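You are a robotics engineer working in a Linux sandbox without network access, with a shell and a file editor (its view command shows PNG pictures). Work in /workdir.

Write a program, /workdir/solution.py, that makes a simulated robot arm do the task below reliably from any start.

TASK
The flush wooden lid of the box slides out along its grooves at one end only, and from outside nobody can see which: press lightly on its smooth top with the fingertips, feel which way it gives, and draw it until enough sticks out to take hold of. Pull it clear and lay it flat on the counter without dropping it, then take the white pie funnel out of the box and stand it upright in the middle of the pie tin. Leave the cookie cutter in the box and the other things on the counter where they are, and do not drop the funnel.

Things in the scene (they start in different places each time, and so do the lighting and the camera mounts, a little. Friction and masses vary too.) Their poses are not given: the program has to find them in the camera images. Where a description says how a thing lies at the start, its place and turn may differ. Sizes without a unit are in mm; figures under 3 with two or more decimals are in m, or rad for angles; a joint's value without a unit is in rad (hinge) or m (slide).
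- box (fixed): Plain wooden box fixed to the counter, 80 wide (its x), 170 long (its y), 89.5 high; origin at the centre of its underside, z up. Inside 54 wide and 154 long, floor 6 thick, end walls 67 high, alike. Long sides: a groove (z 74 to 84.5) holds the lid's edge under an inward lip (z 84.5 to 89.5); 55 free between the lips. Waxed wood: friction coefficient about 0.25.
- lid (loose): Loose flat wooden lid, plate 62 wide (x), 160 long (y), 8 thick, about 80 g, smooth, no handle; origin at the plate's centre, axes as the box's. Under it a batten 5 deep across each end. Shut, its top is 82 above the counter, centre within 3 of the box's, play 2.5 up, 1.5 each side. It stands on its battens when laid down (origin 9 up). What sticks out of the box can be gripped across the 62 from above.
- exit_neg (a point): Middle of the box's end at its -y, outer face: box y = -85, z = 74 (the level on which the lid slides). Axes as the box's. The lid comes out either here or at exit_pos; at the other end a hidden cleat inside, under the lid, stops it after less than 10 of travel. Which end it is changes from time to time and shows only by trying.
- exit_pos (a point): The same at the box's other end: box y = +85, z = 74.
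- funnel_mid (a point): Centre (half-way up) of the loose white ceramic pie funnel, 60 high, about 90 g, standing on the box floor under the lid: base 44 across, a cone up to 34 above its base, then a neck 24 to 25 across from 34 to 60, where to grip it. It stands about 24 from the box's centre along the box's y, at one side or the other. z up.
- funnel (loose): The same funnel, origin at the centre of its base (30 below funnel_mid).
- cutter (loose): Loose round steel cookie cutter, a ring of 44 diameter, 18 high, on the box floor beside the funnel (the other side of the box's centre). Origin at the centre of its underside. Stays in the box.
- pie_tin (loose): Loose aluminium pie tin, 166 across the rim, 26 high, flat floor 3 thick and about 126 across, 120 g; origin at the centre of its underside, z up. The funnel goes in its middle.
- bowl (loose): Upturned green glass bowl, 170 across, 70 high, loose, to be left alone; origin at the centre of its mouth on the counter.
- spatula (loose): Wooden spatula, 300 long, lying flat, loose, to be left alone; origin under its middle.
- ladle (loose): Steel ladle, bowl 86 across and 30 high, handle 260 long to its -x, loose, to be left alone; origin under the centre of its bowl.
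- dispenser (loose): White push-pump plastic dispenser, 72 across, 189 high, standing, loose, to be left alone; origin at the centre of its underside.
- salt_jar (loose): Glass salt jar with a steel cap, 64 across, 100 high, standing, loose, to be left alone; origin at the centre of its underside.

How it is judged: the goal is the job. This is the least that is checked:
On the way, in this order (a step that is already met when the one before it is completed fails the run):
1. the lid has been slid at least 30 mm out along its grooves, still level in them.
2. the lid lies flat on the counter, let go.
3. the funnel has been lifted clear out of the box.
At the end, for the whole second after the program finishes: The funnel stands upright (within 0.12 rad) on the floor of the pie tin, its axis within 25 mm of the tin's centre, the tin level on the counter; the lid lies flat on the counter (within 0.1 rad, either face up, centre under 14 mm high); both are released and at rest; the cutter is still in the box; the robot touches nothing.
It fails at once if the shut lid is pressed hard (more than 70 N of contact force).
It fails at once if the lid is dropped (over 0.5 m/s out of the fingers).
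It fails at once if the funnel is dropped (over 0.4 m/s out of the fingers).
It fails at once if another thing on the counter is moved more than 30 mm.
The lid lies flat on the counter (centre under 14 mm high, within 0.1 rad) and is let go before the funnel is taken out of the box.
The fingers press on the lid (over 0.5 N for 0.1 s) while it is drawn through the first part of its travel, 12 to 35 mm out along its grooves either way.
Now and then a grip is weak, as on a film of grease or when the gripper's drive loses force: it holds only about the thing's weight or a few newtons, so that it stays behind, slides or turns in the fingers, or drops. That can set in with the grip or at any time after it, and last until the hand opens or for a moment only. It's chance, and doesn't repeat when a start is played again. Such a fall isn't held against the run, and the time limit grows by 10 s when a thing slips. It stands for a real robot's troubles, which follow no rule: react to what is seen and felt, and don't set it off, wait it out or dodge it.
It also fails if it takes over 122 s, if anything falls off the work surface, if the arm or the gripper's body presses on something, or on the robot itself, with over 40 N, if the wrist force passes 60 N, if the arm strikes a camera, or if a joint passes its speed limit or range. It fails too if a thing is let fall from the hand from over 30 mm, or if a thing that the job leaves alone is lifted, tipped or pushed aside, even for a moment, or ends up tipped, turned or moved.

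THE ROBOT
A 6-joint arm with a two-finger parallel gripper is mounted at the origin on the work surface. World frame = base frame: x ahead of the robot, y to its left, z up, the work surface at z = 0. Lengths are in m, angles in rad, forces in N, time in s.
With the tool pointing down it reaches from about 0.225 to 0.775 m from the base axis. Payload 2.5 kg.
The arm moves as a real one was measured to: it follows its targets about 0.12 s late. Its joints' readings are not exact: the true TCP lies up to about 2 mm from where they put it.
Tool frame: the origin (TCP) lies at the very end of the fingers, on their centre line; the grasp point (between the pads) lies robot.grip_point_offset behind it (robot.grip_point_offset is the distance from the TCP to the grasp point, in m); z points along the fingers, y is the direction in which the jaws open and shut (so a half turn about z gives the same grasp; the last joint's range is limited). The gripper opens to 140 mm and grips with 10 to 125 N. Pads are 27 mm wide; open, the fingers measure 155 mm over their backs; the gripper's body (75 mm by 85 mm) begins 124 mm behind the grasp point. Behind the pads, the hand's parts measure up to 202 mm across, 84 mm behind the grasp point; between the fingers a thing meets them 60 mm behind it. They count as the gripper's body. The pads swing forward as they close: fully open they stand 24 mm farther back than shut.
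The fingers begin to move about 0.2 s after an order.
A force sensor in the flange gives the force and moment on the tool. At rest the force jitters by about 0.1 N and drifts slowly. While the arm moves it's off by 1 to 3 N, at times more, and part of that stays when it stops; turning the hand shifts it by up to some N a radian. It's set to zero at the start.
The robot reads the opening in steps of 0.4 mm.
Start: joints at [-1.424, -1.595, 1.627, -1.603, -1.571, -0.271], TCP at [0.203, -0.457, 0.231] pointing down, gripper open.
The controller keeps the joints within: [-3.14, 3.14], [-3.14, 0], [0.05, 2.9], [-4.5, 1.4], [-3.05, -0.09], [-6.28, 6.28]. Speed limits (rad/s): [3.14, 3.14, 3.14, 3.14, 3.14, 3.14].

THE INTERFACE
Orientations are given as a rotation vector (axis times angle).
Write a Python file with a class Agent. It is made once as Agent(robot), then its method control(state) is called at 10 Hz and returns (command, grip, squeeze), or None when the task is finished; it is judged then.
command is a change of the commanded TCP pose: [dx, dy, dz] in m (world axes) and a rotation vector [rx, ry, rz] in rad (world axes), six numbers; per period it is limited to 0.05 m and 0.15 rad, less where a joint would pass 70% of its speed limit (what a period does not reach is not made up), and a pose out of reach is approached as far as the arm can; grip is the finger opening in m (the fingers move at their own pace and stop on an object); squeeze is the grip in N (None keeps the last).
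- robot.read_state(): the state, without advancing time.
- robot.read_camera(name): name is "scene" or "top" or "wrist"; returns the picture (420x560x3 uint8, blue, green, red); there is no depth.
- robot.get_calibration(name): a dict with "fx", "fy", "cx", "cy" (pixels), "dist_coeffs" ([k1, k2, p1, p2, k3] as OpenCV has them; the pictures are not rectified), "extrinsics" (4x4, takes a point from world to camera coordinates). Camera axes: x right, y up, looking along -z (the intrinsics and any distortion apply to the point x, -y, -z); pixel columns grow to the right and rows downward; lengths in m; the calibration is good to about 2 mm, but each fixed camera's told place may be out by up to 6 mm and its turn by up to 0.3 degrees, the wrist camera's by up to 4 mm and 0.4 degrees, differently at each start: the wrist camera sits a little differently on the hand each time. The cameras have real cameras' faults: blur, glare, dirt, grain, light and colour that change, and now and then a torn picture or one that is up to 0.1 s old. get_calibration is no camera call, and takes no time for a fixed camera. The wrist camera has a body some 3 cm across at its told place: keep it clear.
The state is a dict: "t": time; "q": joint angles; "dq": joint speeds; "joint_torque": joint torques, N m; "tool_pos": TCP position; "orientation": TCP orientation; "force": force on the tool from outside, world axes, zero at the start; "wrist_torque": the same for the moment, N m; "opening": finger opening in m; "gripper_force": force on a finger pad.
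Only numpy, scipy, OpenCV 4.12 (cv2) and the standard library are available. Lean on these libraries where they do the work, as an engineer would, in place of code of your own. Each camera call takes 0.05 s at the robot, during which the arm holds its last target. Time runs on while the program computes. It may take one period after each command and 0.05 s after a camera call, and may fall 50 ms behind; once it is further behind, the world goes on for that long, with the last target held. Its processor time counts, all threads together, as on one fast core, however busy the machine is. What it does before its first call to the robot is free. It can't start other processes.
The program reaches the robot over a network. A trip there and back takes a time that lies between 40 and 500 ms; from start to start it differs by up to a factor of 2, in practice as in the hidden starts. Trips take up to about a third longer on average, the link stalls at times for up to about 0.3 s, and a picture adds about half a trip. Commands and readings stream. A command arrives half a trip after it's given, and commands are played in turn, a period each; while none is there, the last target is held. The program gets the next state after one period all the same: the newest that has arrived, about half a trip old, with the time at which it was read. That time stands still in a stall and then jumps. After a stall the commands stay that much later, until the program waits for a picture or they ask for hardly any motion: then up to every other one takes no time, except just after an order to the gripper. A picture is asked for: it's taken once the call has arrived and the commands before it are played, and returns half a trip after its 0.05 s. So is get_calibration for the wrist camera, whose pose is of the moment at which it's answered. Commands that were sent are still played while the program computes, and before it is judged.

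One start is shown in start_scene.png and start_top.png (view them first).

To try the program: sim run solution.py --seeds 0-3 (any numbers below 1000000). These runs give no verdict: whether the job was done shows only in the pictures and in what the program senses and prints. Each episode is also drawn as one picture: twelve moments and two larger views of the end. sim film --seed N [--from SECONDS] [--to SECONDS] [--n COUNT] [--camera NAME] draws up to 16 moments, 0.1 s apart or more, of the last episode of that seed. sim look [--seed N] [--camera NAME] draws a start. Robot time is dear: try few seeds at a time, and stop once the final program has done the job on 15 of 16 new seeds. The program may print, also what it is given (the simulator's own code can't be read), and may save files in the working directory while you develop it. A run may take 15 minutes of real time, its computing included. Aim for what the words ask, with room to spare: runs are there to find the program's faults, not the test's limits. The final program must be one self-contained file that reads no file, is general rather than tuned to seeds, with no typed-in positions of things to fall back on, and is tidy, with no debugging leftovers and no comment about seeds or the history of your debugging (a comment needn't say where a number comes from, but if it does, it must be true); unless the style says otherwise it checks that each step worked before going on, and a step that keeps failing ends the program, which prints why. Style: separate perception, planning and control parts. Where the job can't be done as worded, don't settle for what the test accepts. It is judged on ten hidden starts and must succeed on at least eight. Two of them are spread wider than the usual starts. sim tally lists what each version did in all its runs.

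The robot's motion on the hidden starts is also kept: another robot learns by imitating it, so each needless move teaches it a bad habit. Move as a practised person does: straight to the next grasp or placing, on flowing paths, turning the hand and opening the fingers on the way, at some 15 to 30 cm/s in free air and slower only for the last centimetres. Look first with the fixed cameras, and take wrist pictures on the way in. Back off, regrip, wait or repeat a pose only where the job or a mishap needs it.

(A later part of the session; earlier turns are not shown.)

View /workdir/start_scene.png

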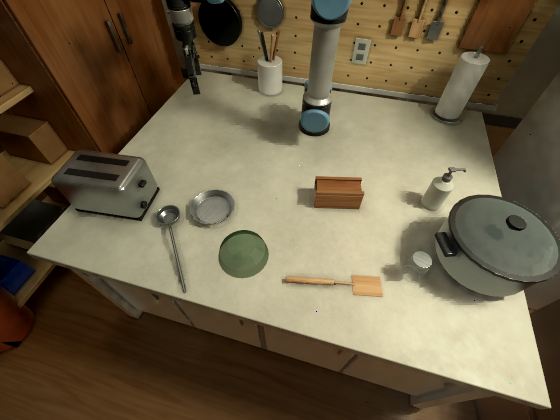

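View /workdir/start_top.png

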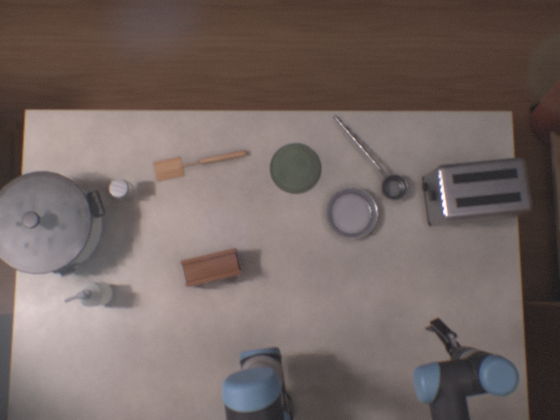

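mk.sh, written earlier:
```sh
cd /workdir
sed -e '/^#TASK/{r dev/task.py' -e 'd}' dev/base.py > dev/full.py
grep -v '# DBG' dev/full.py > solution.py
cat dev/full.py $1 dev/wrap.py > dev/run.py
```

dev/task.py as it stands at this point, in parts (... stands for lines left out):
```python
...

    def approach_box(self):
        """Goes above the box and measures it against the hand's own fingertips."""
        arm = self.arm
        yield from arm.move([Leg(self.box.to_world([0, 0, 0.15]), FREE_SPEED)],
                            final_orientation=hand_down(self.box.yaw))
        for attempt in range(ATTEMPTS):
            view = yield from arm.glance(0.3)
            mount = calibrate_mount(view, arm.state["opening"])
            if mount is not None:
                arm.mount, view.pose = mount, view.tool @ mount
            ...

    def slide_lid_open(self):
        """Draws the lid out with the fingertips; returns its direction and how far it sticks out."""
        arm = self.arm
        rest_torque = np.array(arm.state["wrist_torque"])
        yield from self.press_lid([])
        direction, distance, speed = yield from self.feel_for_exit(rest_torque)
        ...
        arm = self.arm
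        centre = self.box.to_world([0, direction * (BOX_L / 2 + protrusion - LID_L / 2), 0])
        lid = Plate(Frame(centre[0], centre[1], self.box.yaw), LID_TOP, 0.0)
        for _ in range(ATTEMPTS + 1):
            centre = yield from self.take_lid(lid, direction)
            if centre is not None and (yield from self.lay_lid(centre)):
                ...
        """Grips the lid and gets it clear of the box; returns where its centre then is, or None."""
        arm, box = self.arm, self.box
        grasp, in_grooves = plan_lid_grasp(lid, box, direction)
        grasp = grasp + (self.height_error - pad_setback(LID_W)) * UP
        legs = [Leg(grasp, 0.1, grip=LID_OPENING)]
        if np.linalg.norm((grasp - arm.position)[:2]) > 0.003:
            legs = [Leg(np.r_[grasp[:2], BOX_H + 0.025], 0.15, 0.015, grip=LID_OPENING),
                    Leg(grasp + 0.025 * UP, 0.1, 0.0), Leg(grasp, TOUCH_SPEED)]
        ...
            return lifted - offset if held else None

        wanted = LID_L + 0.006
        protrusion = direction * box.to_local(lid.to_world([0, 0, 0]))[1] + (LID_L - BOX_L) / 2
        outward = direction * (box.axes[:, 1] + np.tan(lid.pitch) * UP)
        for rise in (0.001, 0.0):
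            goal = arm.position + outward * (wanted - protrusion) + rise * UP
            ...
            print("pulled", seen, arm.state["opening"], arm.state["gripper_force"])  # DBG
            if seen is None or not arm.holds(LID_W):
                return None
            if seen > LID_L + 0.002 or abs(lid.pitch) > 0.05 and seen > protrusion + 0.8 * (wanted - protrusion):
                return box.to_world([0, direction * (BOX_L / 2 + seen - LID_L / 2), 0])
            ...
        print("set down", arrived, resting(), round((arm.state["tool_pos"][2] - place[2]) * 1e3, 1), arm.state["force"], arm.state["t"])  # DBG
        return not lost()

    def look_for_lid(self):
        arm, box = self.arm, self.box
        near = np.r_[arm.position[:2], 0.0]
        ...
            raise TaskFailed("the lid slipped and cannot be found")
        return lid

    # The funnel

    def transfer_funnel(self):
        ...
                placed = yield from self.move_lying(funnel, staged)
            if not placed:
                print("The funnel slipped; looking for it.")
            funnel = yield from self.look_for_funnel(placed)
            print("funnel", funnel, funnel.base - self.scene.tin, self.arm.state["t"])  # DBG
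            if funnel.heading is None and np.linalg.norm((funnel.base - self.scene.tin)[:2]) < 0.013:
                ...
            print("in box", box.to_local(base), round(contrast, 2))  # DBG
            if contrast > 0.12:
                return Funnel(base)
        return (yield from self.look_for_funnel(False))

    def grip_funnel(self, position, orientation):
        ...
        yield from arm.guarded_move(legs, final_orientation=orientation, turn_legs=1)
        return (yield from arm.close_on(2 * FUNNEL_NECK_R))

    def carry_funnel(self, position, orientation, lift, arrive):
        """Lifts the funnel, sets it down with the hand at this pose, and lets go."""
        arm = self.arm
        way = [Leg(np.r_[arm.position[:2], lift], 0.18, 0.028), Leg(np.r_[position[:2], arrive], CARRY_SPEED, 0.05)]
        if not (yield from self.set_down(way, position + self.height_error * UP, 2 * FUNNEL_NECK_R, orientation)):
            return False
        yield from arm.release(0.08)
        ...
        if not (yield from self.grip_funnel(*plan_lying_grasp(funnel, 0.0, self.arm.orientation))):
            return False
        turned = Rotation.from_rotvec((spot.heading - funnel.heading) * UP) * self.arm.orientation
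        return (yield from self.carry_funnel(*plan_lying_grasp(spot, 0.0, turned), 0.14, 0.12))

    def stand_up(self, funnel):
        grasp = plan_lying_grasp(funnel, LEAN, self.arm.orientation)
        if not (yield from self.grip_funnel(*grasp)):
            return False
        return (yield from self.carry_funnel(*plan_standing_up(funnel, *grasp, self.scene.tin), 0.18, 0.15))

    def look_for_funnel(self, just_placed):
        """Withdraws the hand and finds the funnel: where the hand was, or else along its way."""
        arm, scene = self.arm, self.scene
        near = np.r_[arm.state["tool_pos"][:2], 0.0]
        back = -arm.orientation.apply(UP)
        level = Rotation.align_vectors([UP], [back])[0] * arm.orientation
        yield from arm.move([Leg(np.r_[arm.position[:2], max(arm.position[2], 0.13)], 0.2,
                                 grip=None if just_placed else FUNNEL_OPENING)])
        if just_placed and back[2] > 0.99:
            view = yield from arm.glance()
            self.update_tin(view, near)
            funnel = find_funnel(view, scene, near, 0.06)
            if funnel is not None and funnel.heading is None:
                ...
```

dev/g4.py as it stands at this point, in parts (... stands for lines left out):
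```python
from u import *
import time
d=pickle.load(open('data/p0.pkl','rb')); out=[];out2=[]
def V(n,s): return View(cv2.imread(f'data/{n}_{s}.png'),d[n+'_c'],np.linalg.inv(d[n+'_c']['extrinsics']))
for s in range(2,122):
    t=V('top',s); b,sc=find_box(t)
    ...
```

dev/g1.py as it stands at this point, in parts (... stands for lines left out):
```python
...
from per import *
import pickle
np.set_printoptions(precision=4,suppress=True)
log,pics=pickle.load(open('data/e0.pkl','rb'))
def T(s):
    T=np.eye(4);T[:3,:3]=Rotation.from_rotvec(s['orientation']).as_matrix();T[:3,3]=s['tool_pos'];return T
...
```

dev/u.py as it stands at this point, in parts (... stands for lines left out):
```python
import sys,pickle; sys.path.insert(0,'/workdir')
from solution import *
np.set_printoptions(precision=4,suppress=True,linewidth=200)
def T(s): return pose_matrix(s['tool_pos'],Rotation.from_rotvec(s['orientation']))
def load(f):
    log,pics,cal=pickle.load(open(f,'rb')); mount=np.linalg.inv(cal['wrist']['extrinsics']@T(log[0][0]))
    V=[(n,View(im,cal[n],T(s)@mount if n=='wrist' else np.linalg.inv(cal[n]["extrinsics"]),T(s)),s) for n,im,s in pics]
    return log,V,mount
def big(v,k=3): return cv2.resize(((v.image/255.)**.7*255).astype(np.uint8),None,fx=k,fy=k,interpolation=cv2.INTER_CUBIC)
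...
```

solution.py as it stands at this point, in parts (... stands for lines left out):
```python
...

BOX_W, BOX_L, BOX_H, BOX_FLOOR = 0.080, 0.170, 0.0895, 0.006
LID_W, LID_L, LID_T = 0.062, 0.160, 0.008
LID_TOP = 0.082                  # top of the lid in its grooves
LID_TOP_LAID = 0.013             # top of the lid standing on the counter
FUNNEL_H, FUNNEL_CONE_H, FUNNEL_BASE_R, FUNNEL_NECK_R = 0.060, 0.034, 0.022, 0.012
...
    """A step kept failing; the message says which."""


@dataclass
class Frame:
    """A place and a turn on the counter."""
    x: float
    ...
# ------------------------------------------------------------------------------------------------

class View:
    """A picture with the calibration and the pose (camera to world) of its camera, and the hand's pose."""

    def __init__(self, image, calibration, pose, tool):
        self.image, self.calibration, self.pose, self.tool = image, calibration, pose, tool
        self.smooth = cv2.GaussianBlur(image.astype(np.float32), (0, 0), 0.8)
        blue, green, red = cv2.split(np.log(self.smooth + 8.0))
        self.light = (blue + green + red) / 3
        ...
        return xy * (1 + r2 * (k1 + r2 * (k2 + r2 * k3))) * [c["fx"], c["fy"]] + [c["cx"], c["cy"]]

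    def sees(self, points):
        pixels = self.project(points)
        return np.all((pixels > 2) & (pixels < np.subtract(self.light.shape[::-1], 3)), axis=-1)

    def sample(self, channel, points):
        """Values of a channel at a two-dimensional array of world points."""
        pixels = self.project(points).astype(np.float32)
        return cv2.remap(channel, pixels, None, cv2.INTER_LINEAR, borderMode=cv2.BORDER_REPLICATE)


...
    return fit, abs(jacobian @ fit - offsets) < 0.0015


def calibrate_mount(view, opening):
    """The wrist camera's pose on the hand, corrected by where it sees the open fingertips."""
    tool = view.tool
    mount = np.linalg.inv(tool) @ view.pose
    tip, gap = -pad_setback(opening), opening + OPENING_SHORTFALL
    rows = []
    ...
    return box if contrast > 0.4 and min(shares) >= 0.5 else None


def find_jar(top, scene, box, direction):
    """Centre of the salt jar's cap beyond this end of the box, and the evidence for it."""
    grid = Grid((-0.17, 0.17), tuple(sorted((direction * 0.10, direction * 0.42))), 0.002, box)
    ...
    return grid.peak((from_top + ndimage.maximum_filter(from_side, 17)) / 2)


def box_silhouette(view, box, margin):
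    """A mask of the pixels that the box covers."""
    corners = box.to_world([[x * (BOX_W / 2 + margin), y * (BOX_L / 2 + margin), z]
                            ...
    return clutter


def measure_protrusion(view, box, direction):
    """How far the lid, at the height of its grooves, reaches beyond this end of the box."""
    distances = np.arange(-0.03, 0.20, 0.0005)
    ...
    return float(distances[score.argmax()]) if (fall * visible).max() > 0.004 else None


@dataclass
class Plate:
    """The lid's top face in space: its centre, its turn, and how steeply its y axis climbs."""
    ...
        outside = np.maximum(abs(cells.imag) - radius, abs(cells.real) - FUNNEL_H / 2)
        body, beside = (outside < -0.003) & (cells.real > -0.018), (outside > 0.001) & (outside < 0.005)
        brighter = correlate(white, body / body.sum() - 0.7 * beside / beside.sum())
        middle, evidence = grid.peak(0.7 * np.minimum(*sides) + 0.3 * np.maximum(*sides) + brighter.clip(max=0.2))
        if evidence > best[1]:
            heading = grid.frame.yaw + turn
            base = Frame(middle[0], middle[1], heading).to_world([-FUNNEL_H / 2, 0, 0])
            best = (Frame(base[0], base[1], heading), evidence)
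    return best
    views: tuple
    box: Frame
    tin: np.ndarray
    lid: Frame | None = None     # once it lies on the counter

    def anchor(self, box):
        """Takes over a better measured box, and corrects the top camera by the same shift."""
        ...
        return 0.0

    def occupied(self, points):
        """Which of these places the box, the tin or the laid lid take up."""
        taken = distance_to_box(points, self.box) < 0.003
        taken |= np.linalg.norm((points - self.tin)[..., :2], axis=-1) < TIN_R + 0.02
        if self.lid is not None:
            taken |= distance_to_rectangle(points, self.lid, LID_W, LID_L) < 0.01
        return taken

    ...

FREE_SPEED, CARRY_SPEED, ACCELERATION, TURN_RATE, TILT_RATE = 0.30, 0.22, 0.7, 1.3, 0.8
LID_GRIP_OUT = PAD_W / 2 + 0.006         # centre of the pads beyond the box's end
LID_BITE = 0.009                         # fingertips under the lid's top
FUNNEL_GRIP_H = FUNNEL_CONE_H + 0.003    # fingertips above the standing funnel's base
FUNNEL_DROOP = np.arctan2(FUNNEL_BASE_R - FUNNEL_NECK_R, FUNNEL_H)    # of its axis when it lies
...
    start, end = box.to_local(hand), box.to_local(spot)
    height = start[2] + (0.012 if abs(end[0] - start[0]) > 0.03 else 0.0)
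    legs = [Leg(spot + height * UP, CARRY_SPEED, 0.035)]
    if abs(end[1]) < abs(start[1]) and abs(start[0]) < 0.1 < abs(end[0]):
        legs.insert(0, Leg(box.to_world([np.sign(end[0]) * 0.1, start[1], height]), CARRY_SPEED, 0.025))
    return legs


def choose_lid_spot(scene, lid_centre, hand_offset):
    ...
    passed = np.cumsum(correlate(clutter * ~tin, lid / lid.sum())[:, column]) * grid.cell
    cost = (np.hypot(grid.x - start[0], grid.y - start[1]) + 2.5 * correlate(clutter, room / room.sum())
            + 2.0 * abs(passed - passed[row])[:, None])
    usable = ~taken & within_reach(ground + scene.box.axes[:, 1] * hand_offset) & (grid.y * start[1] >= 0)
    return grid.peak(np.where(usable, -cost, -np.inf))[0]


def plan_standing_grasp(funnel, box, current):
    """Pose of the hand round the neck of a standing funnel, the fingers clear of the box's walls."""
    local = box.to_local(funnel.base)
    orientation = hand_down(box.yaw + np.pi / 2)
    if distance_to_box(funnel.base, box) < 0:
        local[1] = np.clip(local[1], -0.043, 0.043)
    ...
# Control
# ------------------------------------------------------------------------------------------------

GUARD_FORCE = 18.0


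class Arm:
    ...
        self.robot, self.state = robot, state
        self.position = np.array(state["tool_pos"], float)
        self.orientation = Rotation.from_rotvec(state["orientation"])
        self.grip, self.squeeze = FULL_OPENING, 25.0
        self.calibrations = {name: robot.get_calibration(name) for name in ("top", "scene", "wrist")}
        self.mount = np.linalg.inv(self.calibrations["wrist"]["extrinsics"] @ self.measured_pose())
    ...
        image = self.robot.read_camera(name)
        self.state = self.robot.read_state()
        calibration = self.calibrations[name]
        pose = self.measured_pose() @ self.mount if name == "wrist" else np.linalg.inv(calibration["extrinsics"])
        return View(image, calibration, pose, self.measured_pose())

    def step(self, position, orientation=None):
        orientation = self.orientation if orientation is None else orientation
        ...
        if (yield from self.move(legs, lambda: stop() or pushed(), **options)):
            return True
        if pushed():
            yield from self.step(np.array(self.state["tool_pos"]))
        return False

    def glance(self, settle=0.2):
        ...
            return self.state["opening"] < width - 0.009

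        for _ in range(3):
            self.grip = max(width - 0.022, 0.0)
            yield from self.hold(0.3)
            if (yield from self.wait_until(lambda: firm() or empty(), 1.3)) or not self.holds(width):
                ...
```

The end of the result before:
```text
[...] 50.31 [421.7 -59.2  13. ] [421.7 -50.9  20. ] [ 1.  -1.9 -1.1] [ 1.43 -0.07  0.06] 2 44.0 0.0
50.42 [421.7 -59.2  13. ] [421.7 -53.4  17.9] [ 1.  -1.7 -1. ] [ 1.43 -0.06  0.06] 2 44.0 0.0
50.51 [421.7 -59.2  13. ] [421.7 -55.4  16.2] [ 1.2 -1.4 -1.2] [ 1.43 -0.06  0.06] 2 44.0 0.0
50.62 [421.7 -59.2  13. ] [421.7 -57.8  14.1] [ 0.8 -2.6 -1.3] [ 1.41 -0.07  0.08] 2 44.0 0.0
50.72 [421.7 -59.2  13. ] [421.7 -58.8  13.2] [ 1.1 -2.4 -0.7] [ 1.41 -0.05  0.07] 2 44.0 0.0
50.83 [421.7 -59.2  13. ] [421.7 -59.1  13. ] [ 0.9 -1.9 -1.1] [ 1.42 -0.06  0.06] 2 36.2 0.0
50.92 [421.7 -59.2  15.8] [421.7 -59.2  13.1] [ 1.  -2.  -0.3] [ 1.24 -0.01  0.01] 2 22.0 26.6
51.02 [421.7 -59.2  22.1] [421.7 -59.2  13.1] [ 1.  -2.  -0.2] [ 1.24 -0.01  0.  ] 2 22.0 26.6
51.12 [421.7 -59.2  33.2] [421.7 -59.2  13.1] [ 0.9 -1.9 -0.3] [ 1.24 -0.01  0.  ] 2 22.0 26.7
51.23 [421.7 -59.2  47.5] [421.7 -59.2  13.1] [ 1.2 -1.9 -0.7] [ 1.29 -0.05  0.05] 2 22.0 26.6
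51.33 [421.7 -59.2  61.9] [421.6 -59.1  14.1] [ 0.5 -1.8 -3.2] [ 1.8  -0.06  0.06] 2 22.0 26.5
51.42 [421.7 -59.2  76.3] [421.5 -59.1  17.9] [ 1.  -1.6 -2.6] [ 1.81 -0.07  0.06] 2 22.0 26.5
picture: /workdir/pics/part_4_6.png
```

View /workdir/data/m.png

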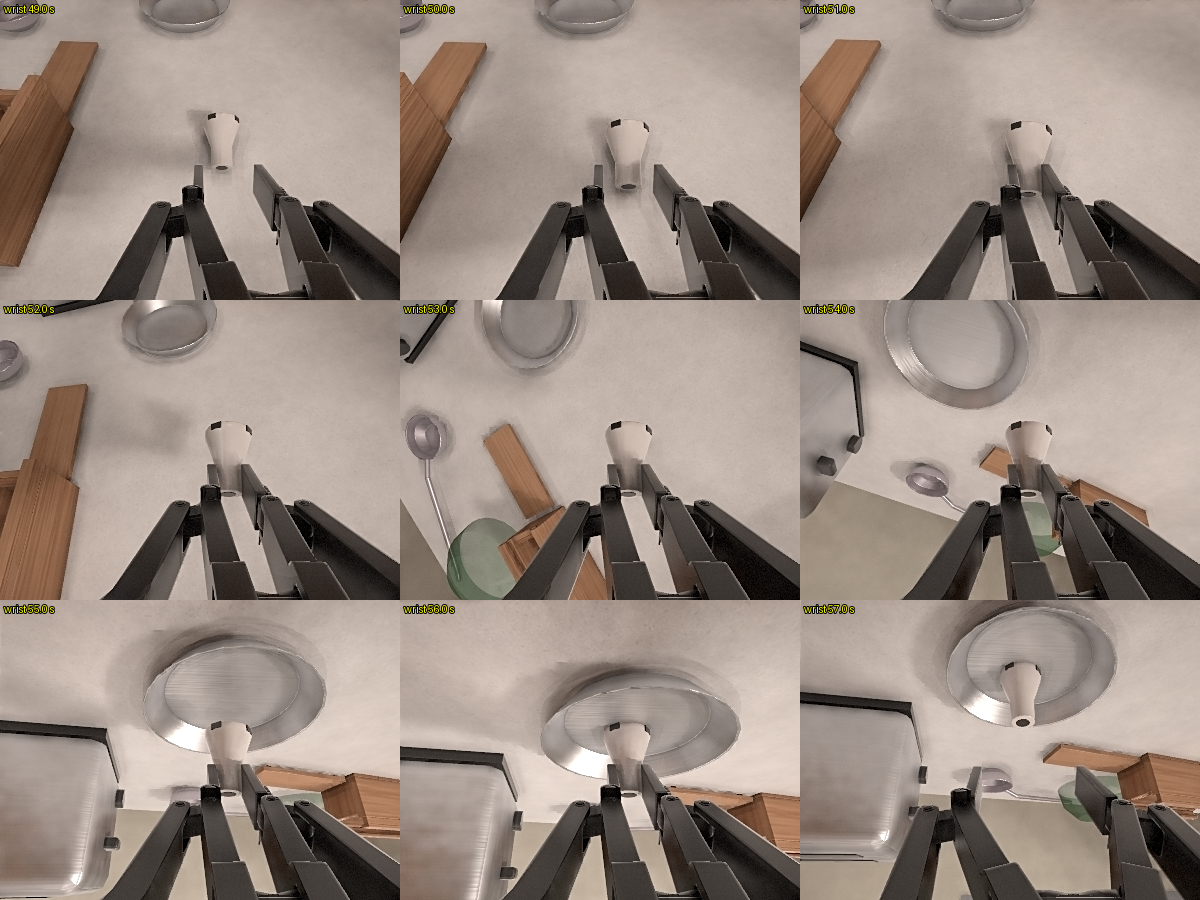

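```bash
cd /workdir; python3 - <<'E'
s=open('dev/base.py').read()
def rep(a,b):
    global s
    assert a in s,a
    s=s.replace(a,b)
rep('''    def __init__(self, image, calibration, pose, tool):
        self.image, self.calibration, self.pose, self.tool = image, calibration, pose, tool
''','''    def __init__(self, image, calibration, pose, tool=None, opening=None):
        self.image, self.calibration, self.pose = image, calibration, pose
        self.tool, self.opening = tool, opening
''')
rep('''the pose (camera to world) of its camera, and the hand's pose."""''','''the pose (camera to world) of its camera.

    A wrist picture also has the pose and the opening of the hand.
    """''')
rep('''        pixels = self.project(points)
        return np.all((pixels > 2) & (pixels < np.subtract(self.light.shape[::-1], 3)), axis=-1)
''','''        """Which points a wrist picture shows: those in its frame, ahead of or between the fingers."""
        pixels = self.project(points)
        framed = np.all((pixels > 2) & (pixels < np.subtract(self.light.shape[::-1], 3)), axis=-1)
        eye = (self.pose[:3, 3] - self.tool[:3, 3]) @ self.tool[:3, :3]
        rays = (points - self.pose[:3, 3]) @ self.tool[:3, :3]
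        at_tips = eye + rays * (-pad_setback(self.opening) - eye[2]) / rays[..., 2:]
        x, y = at_tips[..., 0], at_tips[..., 1]
        between = (abs(y) < self.opening / 2 - 0.003 + 0.7 * np.minimum(x + PAD_W / 2, 0)) & (x > -0.07)
        return framed & ((x > PAD_W / 2 + 0.003) | between)
''')
rep("def calibrate_mount(view, opening):","def calibrate_mount(view):")
rep("    tool = view.tool\n","    tool, opening = view.tool, view.opening\n")
rep('''        pose = self.measured_pose() @ self.mount if name == "wrist" else np.linalg.inv(calibration["extrinsics"])
        return View(image, calibration, pose, self.measured_pose())
''','''        if name != "wrist":
            return View(image, calibration, np.linalg.inv(calibration["extrinsics"]))
        tool = self.measured_pose()
        return View(image, calibration, tool @ self.mount, tool, self.state["opening"])
''')
rep("+ brighter.clip(max=0.2))","+ brighter.clip(max=0.2))")
rep("base = Frame(middle[0], middle[1], heading).to_world([-FUNNEL_H / 2, 0, 0])","base = Frame(middle[0], middle[1], heading).to_world([-FUNNEL_H / 2 - 0.002, 0, 0])")
a=s.index('def find_jar'); b=s.index('def box_silhouette')
s=s[:a]+'''def find_jar(top, side, box, direction):
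    """Centre of the salt jar if its cap is seen near the lid's way out of this end, else None."""
    grid = Grid((-0.16, 0.16), tuple(sorted((direction * 0.14, direction * 0.38))), 0.002, box)
    from_top, from_side = (ring_evidence(view, grid, JAR_CAP_R, JAR_H) for view in (top, side))
    r = np.hypot(*kernel_coordinates(0.045, grid.cell))
    cap, around = r < 0.022, (r > 0.035) & (r < 0.045)
    shade = correlate(top.sample(top.light, grid.points(JAR_H)), around / around.sum() - cap / cap.sum())
    evidence = 0.6 * from_top + 0.4 * ndimage.maximum_filter(from_side, 15) - 2.0 * shade.clip(0)
    centre, evidence = grid.peak(evidence * (abs(grid.x) < 0.11) * (abs(abs(grid.y) - 0.26) < 0.07))
    print("jar", box.to_local(centre), round(evidence, 2))  # DBG
    return centre if evidence > 0.42 else None


'''+s[b:]
rep("    lid: Frame | None = None     # once it lies on the counter\n","    jar: np.ndarray | None = None    # if it stands near the lid's way out\n    lid: Frame | None = None         # once it lies on the counter\n")
rep('''the box, the tin or the laid lid take up."""''','''the box, the tin, the jar or the laid lid take up."""''')
rep('''        if self.lid is not None:
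            taken |=''','''        if self.jar is not None:
            taken |= np.linalg.norm((points - self.jar)[..., :2], axis=-1) < JAR_R + 0.015
        if self.lid is not None:
            taken |=''')
rep('''    usable = ~taken & within_reach(ground + scene.box.axes[:, 1] * hand_offset) & (grid.y * start[1] >= 0)
''','''    usable = ~taken & within_reach(ground + scene.box.axes[:, 1] * hand_offset) & (grid.y * start[1] >= 0)
    usable &= (abs(grid.y) > (BOX_L + LID_L) / 2) | (abs(grid.x) > BESIDE_BOX)
    if scene.jar is not None:
        jar = scene.box.to_local(scene.jar)
        if abs(jar[1]) < abs(start[1]) + LID_L / 2 + JAR_R + 0.01:
            usable &= (grid.x - start[0]) * (jar[0] - start[0]) <= 0
        usable &= abs(grid.y) < abs(start[1]) + 0.015
''')
rep('''    if abs(end[1]) < abs(start[1]) and abs(start[0]) < 0.1 < abs(end[0]):
        legs.insert(0, Leg(box.to_world([np.sign(end[0]) * 0.1, start[1], height]), CARRY_SPEED, 0.025))
    return legs
''','''    if abs(end[1]) < abs(start[1]) and abs(start[0]) < BESIDE_BOX and abs(end[0] - start[0]) > 0.01:
        aside = np.clip(end[0], -BESIDE_BOX, BESIDE_BOX)
        legs.insert(0, Leg(box.to_world([aside, start[1], height]), CARRY_SPEED, 0.025))
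    return legs


def plan_lid_swing(box, direction, jar):
    """Frames that take the lid out past a jar in its way; none are needed if it isn't.

    The less of the lid is left in the grooves, the farther their play lets it turn aside.
    """
    def clearance(frames):
        beyond = [np.maximum(abs(frame.to_local(jar)[:2]) - [LID_W / 2, LID_L / 2], 0) for frame in frames]
        return np.linalg.norm(beyond, axis=1).min() - JAR_R

    straight = box.to_world([0, direction * ((BOX_L + LID_L) / 2 + LID_CLEARANCE), 0])
    if jar is None or clearance([Frame(straight[0], straight[1], box.yaw)]) > 0.003:
        return []
    side, slot = -np.sign(box.to_local(jar)[0]), GROOVE_SPAN - 0.0006
    stations = []    # (length of the lid's edge left in the groove, turn)
    for left in np.arange(SWING_START, 0.018, -0.0015):
        stations.append((left, np.arctan2(left, LID_W) - np.arccos(min(slot / np.hypot(left, LID_W), 1.0))))
    stations += list(np.linspace(stations[-1], (0.012, 0.4), 9)[1:]) + list(np.linspace((0.012, 0.4), (-0.008, 0.4), 6)[1:])
    frames = []
    for left, turn in stations:
        x = slot / 2 + (LID_L / 2 - left) * np.sin(turn) - LID_W / 2 * np.cos(turn)
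        y = BOX_L / 2 + (LID_L / 2 - left) * np.cos(turn) + LID_W / 2 * np.sin(turn)
        centre = box.to_world([side * x, direction * y, 0])
        frames.append(Frame(centre[0], centre[1], box.yaw - side * direction * turn))
    print("swing clearance", clearance(frames))  # DBG
    if clearance(frames) < -0.004:
        raise TaskFailed("the salt jar stands in the lid's way: the lid cannot come out without pushing it")
    return frames
''')
rep("LID_BITE = 0.009 ","""LID_CLEARANCE = 0.006                    # between box and lid once it is pulled out
SWING_START = 0.050                      # length of lid still in the grooves when a swing begins
BESIDE_BOX = 0.10                        # offset from the box's axis at which the lid passes it
LID_BITE = 0.009 """)
rep("LID_TOP = 0.082 ","GROOVE_SPAN = 0.065              # between the backs of the two grooves\nLID_TOP = 0.082 ")
rep('''            yield from self.step(np.array(self.state["tool_pos"]))
''','''            yield from self.move([Leg(np.array(self.state["tool_pos"]), CARRY_SPEED)])
''')
rep("self.grip = max(width - 0.022, 0.0)","self.grip, self.squeeze = max(width - 0.022, 0.0), HOLD_SQUEEZE")
rep("FULL_OPENING, 25.0","FULL_OPENING, PRESS_SQUEEZE")
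rep("GUARD_FORCE = 18.0\n","GUARD_FORCE = 15.0\nPRESS_SQUEEZE = 25.0\nHOLD_SQUEEZE = 16.0     # low enough that a thing that meets something slips before the wrist overloads\n")
open('dev/base.py','w').write(s)

s=open('dev/task.py').read()
rep('calibrate_mount(view, arm.state["opening"])','calibrate_mount(view)')
rep('''        arm = self.arm
        centre = self.box.to_world([0, direction * (BOX_L / 2 + protrusion - LID_L / 2), 0])
''','''        self.scene.jar = find_jar(*self.scene.views, self.box, direction)
        swing = plan_lid_swing(self.box, direction, self.scene.jar)
        centre = self.box.to_world([0, direction * (BOX_L / 2 + protrusion - LID_L / 2), 0])
''')
a=s.index('        for _ in range(ATTEMPTS + 1):'); b=s.index('    def look_for_lid')
s=s[:a]+'''        for attempt in range(ATTEMPTS + 1):
            offset = yield from self.take_lid(lid, direction, swing)
            if offset is not None and (yield from self.lay_lid(offset, 0.006 if attempt else 0.0)):
                return
            print("The lid slipped; looking for it.")
            lid = yield from self.look_for_lid(direction)
            if self.scene.lies_on_counter(lid):
                self.scene.lid = lid.frame
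                return
        raise TaskFailed("the lid keeps slipping out of the fingers")

    def take_lid(self, lid, direction, swing):
        """Grips the lid and gets it clear of the box.

        Returns where along the lid the hand holds it, from its centre, or None if it slipped.
        """
        arm, box = self.arm, self.box
        grasp, in_grooves = plan_lid_grasp(lid, box, direction)
        grasp = grasp + (self.height_error - pad_setback(LID_W)) * UP
        legs = [Leg(grasp, 0.1, grip=LID_OPENING)]
        if np.linalg.norm((grasp - arm.position)[:2]) > 0.003:
            legs = [Leg(np.r_[grasp[:2], BOX_H + 0.025], 0.15, 0.015, grip=LID_OPENING),
                    Leg(grasp + 0.025 * UP, 0.1, 0.0), Leg(grasp, TOUCH_SPEED)]
        yield from arm.guarded_move(legs, final_orientation=hand_down(box.yaw if in_grooves else lid.frame.yaw),
                                    turn_legs=1)
        if not (yield from arm.close_on(LID_W)):
            return None
        if not in_grooves:
            lift = [Leg(np.r_[arm.position[:2], BOX_H + 0.03], 0.12)]
            held = yield from arm.guarded_move(lift, lambda: not arm.holds(LID_W))
            return lid.frame.to_local(grasp)[1] if held else None

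        protrusion = direction * box.to_local(lid.to_world([0, 0, 0]))[1] + (LID_L - BOX_L) / 2
        wanted = max(LID_L - SWING_START, protrusion) if swing else LID_L + LID_CLEARANCE
        outward = direction * (box.axes[:, 1] + np.tan(lid.pitch) * UP)
        for rise in (0.001, 0.0):
            goal = arm.position + outward * (wanted - protrusion) + rise * UP
            yield from arm.guarded_move([Leg(goal, 0.12)], lambda: not arm.holds(LID_W))
            view = yield from arm.glance()
            ahead = direction * box.to_local(arm.position)[1] - BOX_L / 2
            protrusion = measure_protrusion(view, box, direction, lid.pitch, arm.position[2] - grasp[2] + lid.height_at(grasp))
            print("pulled", protrusion, arm.state["opening"], arm.state["gripper_force"])  # DBG
            if protrusion is None or not arm.holds(LID_W):
                return None
            if protrusion > wanted - 0.004:
                offset = direction * (ahead - protrusion + LID_L / 2)
                return offset if (yield from self.swing_lid(swing, offset, direction)) else None
        return None

    def swing_lid(self, frames, offset, direction):
        arm = self.arm
        for frame in frames:
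            position = frame.to_world([0, offset, arm.position[2]])
            if direction * (position - arm.position) @ self.box.axes[:, 1] > -0.001:
                yield from arm.step(position, hand_down(frame.yaw))
        return arm.holds(LID_W)

    def lay_lid(self, offset, doubt):
        """Carries the lid to a bare patch and lets go once the counter bears it."""
        arm, box = self.arm, self.box
        middle = choose_lid_spot(self.scene, arm.position - offset * box.axes[:, 1], offset)
        spot = middle + offset * box.axes[:, 1]
        print("spot", box.to_local(spot), spot)  # DBG
        place = spot + (LID_TOP_LAID - LID_BITE - pad_setback(LID_W)) * UP
        if not (yield from self.set_down(plan_lid_carry(arm.position, spot, box), place, hand_down(box.yaw), LID_W, doubt)):
            return False
        yield from arm.release(LID_OPENING)
        self.scene.lid = Frame(middle[0], middle[1], box.yaw)
        return True

    def set_down(self, way_in, place, orientation, width, doubt):
        """Carries a held thing along `way_in` and lowers it until it is felt to rest; False if lost.

        `place` is where the hand should then be, and `doubt` how much higher that might be.
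        """
        arm = self.arm
        place = place + self.height_error * UP
        near, unloaded = doubt + 0.005, [arm.state["force"][2]]

        def lost():
            if arm.state["tool_pos"][2] > place[2] + 0.03:
                unloaded.append(arm.state["force"][2])
            return not arm.holds(width)

        def resting():
            height = arm.state["tool_pos"][2] - place[2]
            load = arm.state["force"][2] - np.median(unloaded[-5:])
            return height < near and load > 3.0 or height < 0.03 and load > 8.0

        for _ in range(2):
            descent = [Leg(place + (doubt + 0.012) * UP, 0.15, 0.0), Leg(place + (doubt + 0.0006) * UP, TOUCH_SPEED)]
            yield from arm.guarded_move(way_in + descent, lost, final_orientation=orientation, turn_legs=len(way_in))
            if np.linalg.norm(arm.position - place) < 0.035:
                yield from arm.feel_down(lambda: lost() or resting(), 0.001 if doubt else 0.0007, place[2] - 0.025)
            print("set down", resting(), lost(), round((arm.state["tool_pos"][2] - place[2]) * 1e3, 1), arm.state["force"].round(1), arm.state["t"])  # DBG
            if lost() or resting():
                return not lost()
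            above = max(arm.position[2], BOX_H) + 0.05
            way_in = [Leg(np.r_[arm.position[:2], above], 0.1), Leg(np.r_[place[:2], above], CARRY_SPEED)]
        raise TaskFailed("something is in the way of the place where the thing in the hand should go")

'''+s[b:]
a=s.index('    def look_for_lid'); b=s.index('    # The funnel')
s=s[:a]+'''    def look_for_lid(self, direction):
        arm, box = self.arm, self.box
        near = np.r_[arm.state["tool_pos"][:2], 0.0]
        yield from arm.release(LID_OPENING)
        yield from arm.move([Leg(np.r_[arm.position[:2], max(arm.position[2], 0.12)], 0.2)])
        lid = None
        for _ in range(ATTEMPTS):
            orientation = hand_down(box.yaw)
            vantage = near + 0.17 * UP - orientation.apply([0.04, -0.02, 0])
            yield from arm.move([Leg(vantage, 0.2, grip=FULL_OPENING)], final_orientation=orientation)
            lid = find_loose_lid((yield from arm.glance(0.4)), box, near)
            print("loose lid", lid, lid and box.to_local(lid.to_world([0, 0, 0])))  # DBG
            centre = box.to_world([0, direction * BOX_L / 2, 0]) if lid is None else lid.frame.to_world([0, 0, 0])
            if lid is not None and np.linalg.norm(centre - near) < 0.03:
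                break
            near = centre
        if lid is None:
            raise TaskFailed("the lid slipped and cannot be found")
        return lid

'''+s[b:]
rep('''    def carry_funnel(self, position, orientation, lift, arrive):''','''    def carry_funnel(self, position, orientation, lift, arrive, doubt=0.0):''')
rep("self.set_down(way, position + self.height_error * UP, 2 * FUNNEL_NECK_R, orientation)","self.set_down(way, position, orientation, 2 * FUNNEL_NECK_R, doubt)")
rep("0.14, 0.12))","0.14, 0.12, 0.003))"); rep("0.18, 0.15))","0.18, 0.15, 0.006))")
rep("self.look_for_funnel(placed)","self.look_for_funnel()"); rep("self.look_for_funnel(False)","self.look_for_funnel()"); rep("look_for_funnel(self, just_placed)","look_for_funnel(self)")
rep('''        yield from arm.move([Leg(np.r_[arm.position[:2], max(arm.position[2], 0.13)], 0.2,
                                 grip=None if just_placed else FUNNEL_OPENING)])
        if just_placed and back[2] > 0.99:
            view = yield from arm.glance()
''','''        yield from arm.move([Leg(np.r_[arm.position[:2], max(arm.position[2], 0.13)], 0.2,
                                 grip=max(arm.grip, FUNNEL_OPENING))])
        if back[2] > 0.99:
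            view = yield from arm.glance(0.3)
''')
rep("lid.pitch, arm.position[2] - grasp[2] + lid.height_at(grasp))","lid.pitch)")
rep("measure_protrusion(view, box, direction, lid.pitch)","measure_protrusion(view, box, direction, arm.position[2] - tip_to_top, lid.pitch)")
rep("        grasp = grasp + (self.height_error - pad_setback(LID_W)) * UP\n","        grasp = grasp + (self.height_error - pad_setback(LID_W)) * UP\n        tip_to_top = self.height_error - pad_setback(LID_W) - LID_BITE\n")
rep("protrusion = direction * box.to_local(lid.to_world([0, 0, 0]))[1] + (LID_L - BOX_L) / 2","protrusion = direction * box.to_local(lid.to_world([0, direction * LID_L / 2, 0]))[1] - BOX_L / 2")
open('dev/task.py','w').write(s)

s=open('dev/base.py').read()
a=s.index('def measure_protrusion'); b=s.index('@dataclass\nclass Plate')
s=s[:a]+'''def measure_protrusion(view, box, direction, height=LID_TOP, pitch=0.0):
    """How far the lid reaches beyond this end of the box, or None if its end is not in sight.

    `height` is that of its top under the hand, `pitch` its slope along the box's y.
    """
    hand = box.to_local(view.tool[:3, 3])[1]
    ys = hand + direction * np.arange(-0.03, 0.085, 0.0005)
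    strip = box.to_world([[[x, y, height + (y - hand) * np.tan(pitch)] for y in ys]
                          for x in np.linspace(-0.012, 0.012, 13)])
    counter = np.median(view.redness[:view.redness.shape[0] // 2])
    red = np.clip(np.median(view.sample(view.redness, strip), axis=0) - counter, 0.0, 0.3)
    fall = -ndimage.gaussian_filter1d(red, 4.0, order=1, mode="nearest")
    wood_before = ndimage.uniform_filter1d(red, 31, origin=15, mode="nearest")
    end = (fall * wood_before).argmax()
    return direction * ys[end] - BOX_L / 2 if fall[end] > 0.004 else None


'''+s[b:]
open('dev/base.py','w').write(s)
E
sh dev/mk.sh
sed -i 's/np.linalg.inv(cal\[n\]\["extrinsics"\]),T(s))/np.linalg.inv(cal[n]["extrinsics"]),T(s),s["opening"])/; s/^from solution import/sys.path.insert(0,"\/workdir\/dev")\nfrom full import/' dev/u.py
for s in 49 76 104 106 86 48; do p=$(sim look --seed $s --camera scene | awk '{print $2}'); mv $p data/scene_$s.png;  done
cat > dev/g8.py <<'E'
from u import *
import glob
d=pickle.load(open('data/p0.pkl','rb'))
def V(n,s): return View(cv2.imread(f'data/{n}_{s}.png'),d[n+'_c'],np.linalg.inv(d[n+'_c']['extrinsics']))
for s in list(range(2,42))+[48,49,76,86,104,106]:
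    t=V('top',s);w=V('scene',s); b,_=find_box(t); print(s,end=' '); find_jar(t,w,b,1);  print('     ',end=' ');find_jar(t,w,b,-1)
log,pics=pickle.load(open('data/e0.pkl','rb'))
t,w=[View(p[1],p[2],np.linalg.inv(p[2]['extrinsics'])) for p in pics[:2]]; b,_=find_box(t); j=find_jar(t,w,b,1); print(); plan_lid_swing(b,1,j)
E
python3 dev/g8.py | paste - -
```

```text
2 jar [-0.004  0.328  0.   ] 0.24	      jar [ 0.108 -0.194  0.   ] 0.13
3 jar [-0.106  0.278  0.   ] 0.16	      jar [ 0.074 -0.314  0.   ] 0.38
4 jar [0.044 0.328 0.   ] 0.39	      jar [-0.002 -0.214  0.   ] 0.11
5 jar [-0.052  0.328  0.   ] 0.27	      jar [ 0.108 -0.3    0.   ] 0.22
6 jar [0.108 0.272 0.   ] 0.21	      jar [-0.05 -0.33  0.  ] 0.21
7 jar [0.082 0.328 0.   ] 0.15	      jar [ 0.006 -0.224  0.   ] 0.38
8 jar [-0.11   0.328  0.   ] 0.21	      jar [ 0.054 -0.32   0.   ] 0.2
9 jar [0.096 0.258 0.   ] 0.39	      jar [-0.078 -0.282  0.   ] 0.21
10 jar [0.096 0.234 0.   ] 0.25	      jar [ 0.09 -0.31  0.  ] 0.17
11 jar [0.098 0.328 0.   ] 0.28	      jar [-0.018 -0.216  0.   ] 0.08
12 jar [0.106 0.324 0.   ] 0.63	      jar [-0.088 -0.198  0.   ] 0.12
13 jar [0.058 0.32  0.   ] 0.72	      jar [ 0.102 -0.242  0.   ] 0.13
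14 jar [0.084 0.314 0.   ] 0.51	      jar [-0.09  -0.322  0.   ] 0.25
15 jar [0.088 0.322 0.   ] 0.41	      jar [ 0.09 -0.33  0.  ] 0.11
16 jar [-0.02  0.32  0.  ] 0.44	      jar [-0.02 -0.33  0.  ] 0.2
17 jar [0.04  0.296 0.   ] 0.2	      jar [ 0.024 -0.192  0.   ] 0.12
18 jar [-0.042  0.298  0.   ] 0.16	      jar [-0.048 -0.21   0.   ] 0.15
19 jar [0.108 0.322 0.   ] 0.33	      jar [ 0.014 -0.33   0.   ] 0.21
20 jar [-0.11   0.252  0.   ] 0.25	      jar [-0.01  -0.248  0.   ] 0.34
21 jar [-0.082  0.322  0.   ] 0.21	      jar [ 0.012 -0.192  0.   ] 0.06
22 jar [-0.082  0.326  0.   ] 0.25	      jar [-0.024 -0.33   0.   ] 0.13
23 jar [0.002 0.316 0.   ] 0.18	      jar [-0.102 -0.218  0.   ] 0.09
24 jar [0.006 0.244 0.   ] 0.17	      jar [-0.11 -0.33  0.  ] 0.35
25 jar [0.068 0.328 0.   ] 0.43	      jar [-0.07  -0.192  0.   ] 0.13
26 jar [0.086 0.276 0.   ] 0.55	      jar [ 0.016 -0.33   0.   ] 0.38
27 jar [0.07  0.298 0.   ] 0.54	      jar [ 0.074 -0.28   0.   ] 0.1
28 jar [0.036 0.274 0.   ] 0.17	      jar [ 0.054 -0.276  0.   ] 0.2
29 jar [-0.04   0.252  0.   ] 0.58	      jar [ 0.014 -0.2    0.   ] 0.13
30 jar [0.072 0.328 0.   ] 0.16	      jar [ 0.06 -0.28  0.  ] 0.11
31 jar [0.104 0.322 0.   ] 0.34	      jar [ 0.034 -0.292  0.   ] 0.32
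32 jar [0.06  0.302 0.   ] 0.69	      jar [ 0.108 -0.218  0.   ] 0.2
33 jar [0.094 0.318 0.   ] 0.13	      jar [-0.076 -0.242  0.   ] 0.38
34 jar [-0.05   0.314  0.   ] 0.35	      jar [ 0.022 -0.198  0.   ] 0.13
35 jar [0.104 0.304 0.   ] 0.24	      jar [-0.054 -0.202  0.   ] 0.23
36 jar [0.008 0.294 0.   ] 0.54	      jar [-0.022 -0.198  0.   ] 0.16
37 jar [0.108 0.312 0.   ] 0.13	      jar [ 0.084 -0.32   0.   ] 0.24
38 jar [-0.014  0.31   0.   ] 0.33	      jar [ 0.02 -0.24  0.  ] 0.22
39 jar [0.086 0.328 0.   ] 0.59	      jar [ 0.064 -0.192  0.   ] 0.11
40 jar [0.082 0.324 0.   ] 0.28	      jar [ 0.108 -0.326  0.   ] 0.11
41 jar [-0.11   0.306  0.   ] 0.06	      jar [-0.05  -0.304  0.   ] 0.39
48 jar [0.058 0.316 0.   ] 0.59	      jar [-0.012 -0.214  0.   ] 0.21
49 jar [0.028 0.262 0.   ] 0.5	      jar [ 0.1   -0.222  0.   ] 0.19
76 jar [0.044 0.198 0.   ] 0.29	      jar [ 0.108 -0.31   0.   ] 0.21
86 jar [0.008 0.328 0.   ] 0.3	      jar [-0.042 -0.326  0.   ] 0.25
104 jar [0.038 0.3   0.   ] 0.67	      jar [-0.058 -0.33   0.   ] 0.09
106 jar [0.012 0.312 0.   ] 0.58	      jar [ 0.072 -0.192  0.   ] 0.11
jar [-0.036  0.254  0.   ] 0.88	
swing clearance 0.0028104721252941237
```

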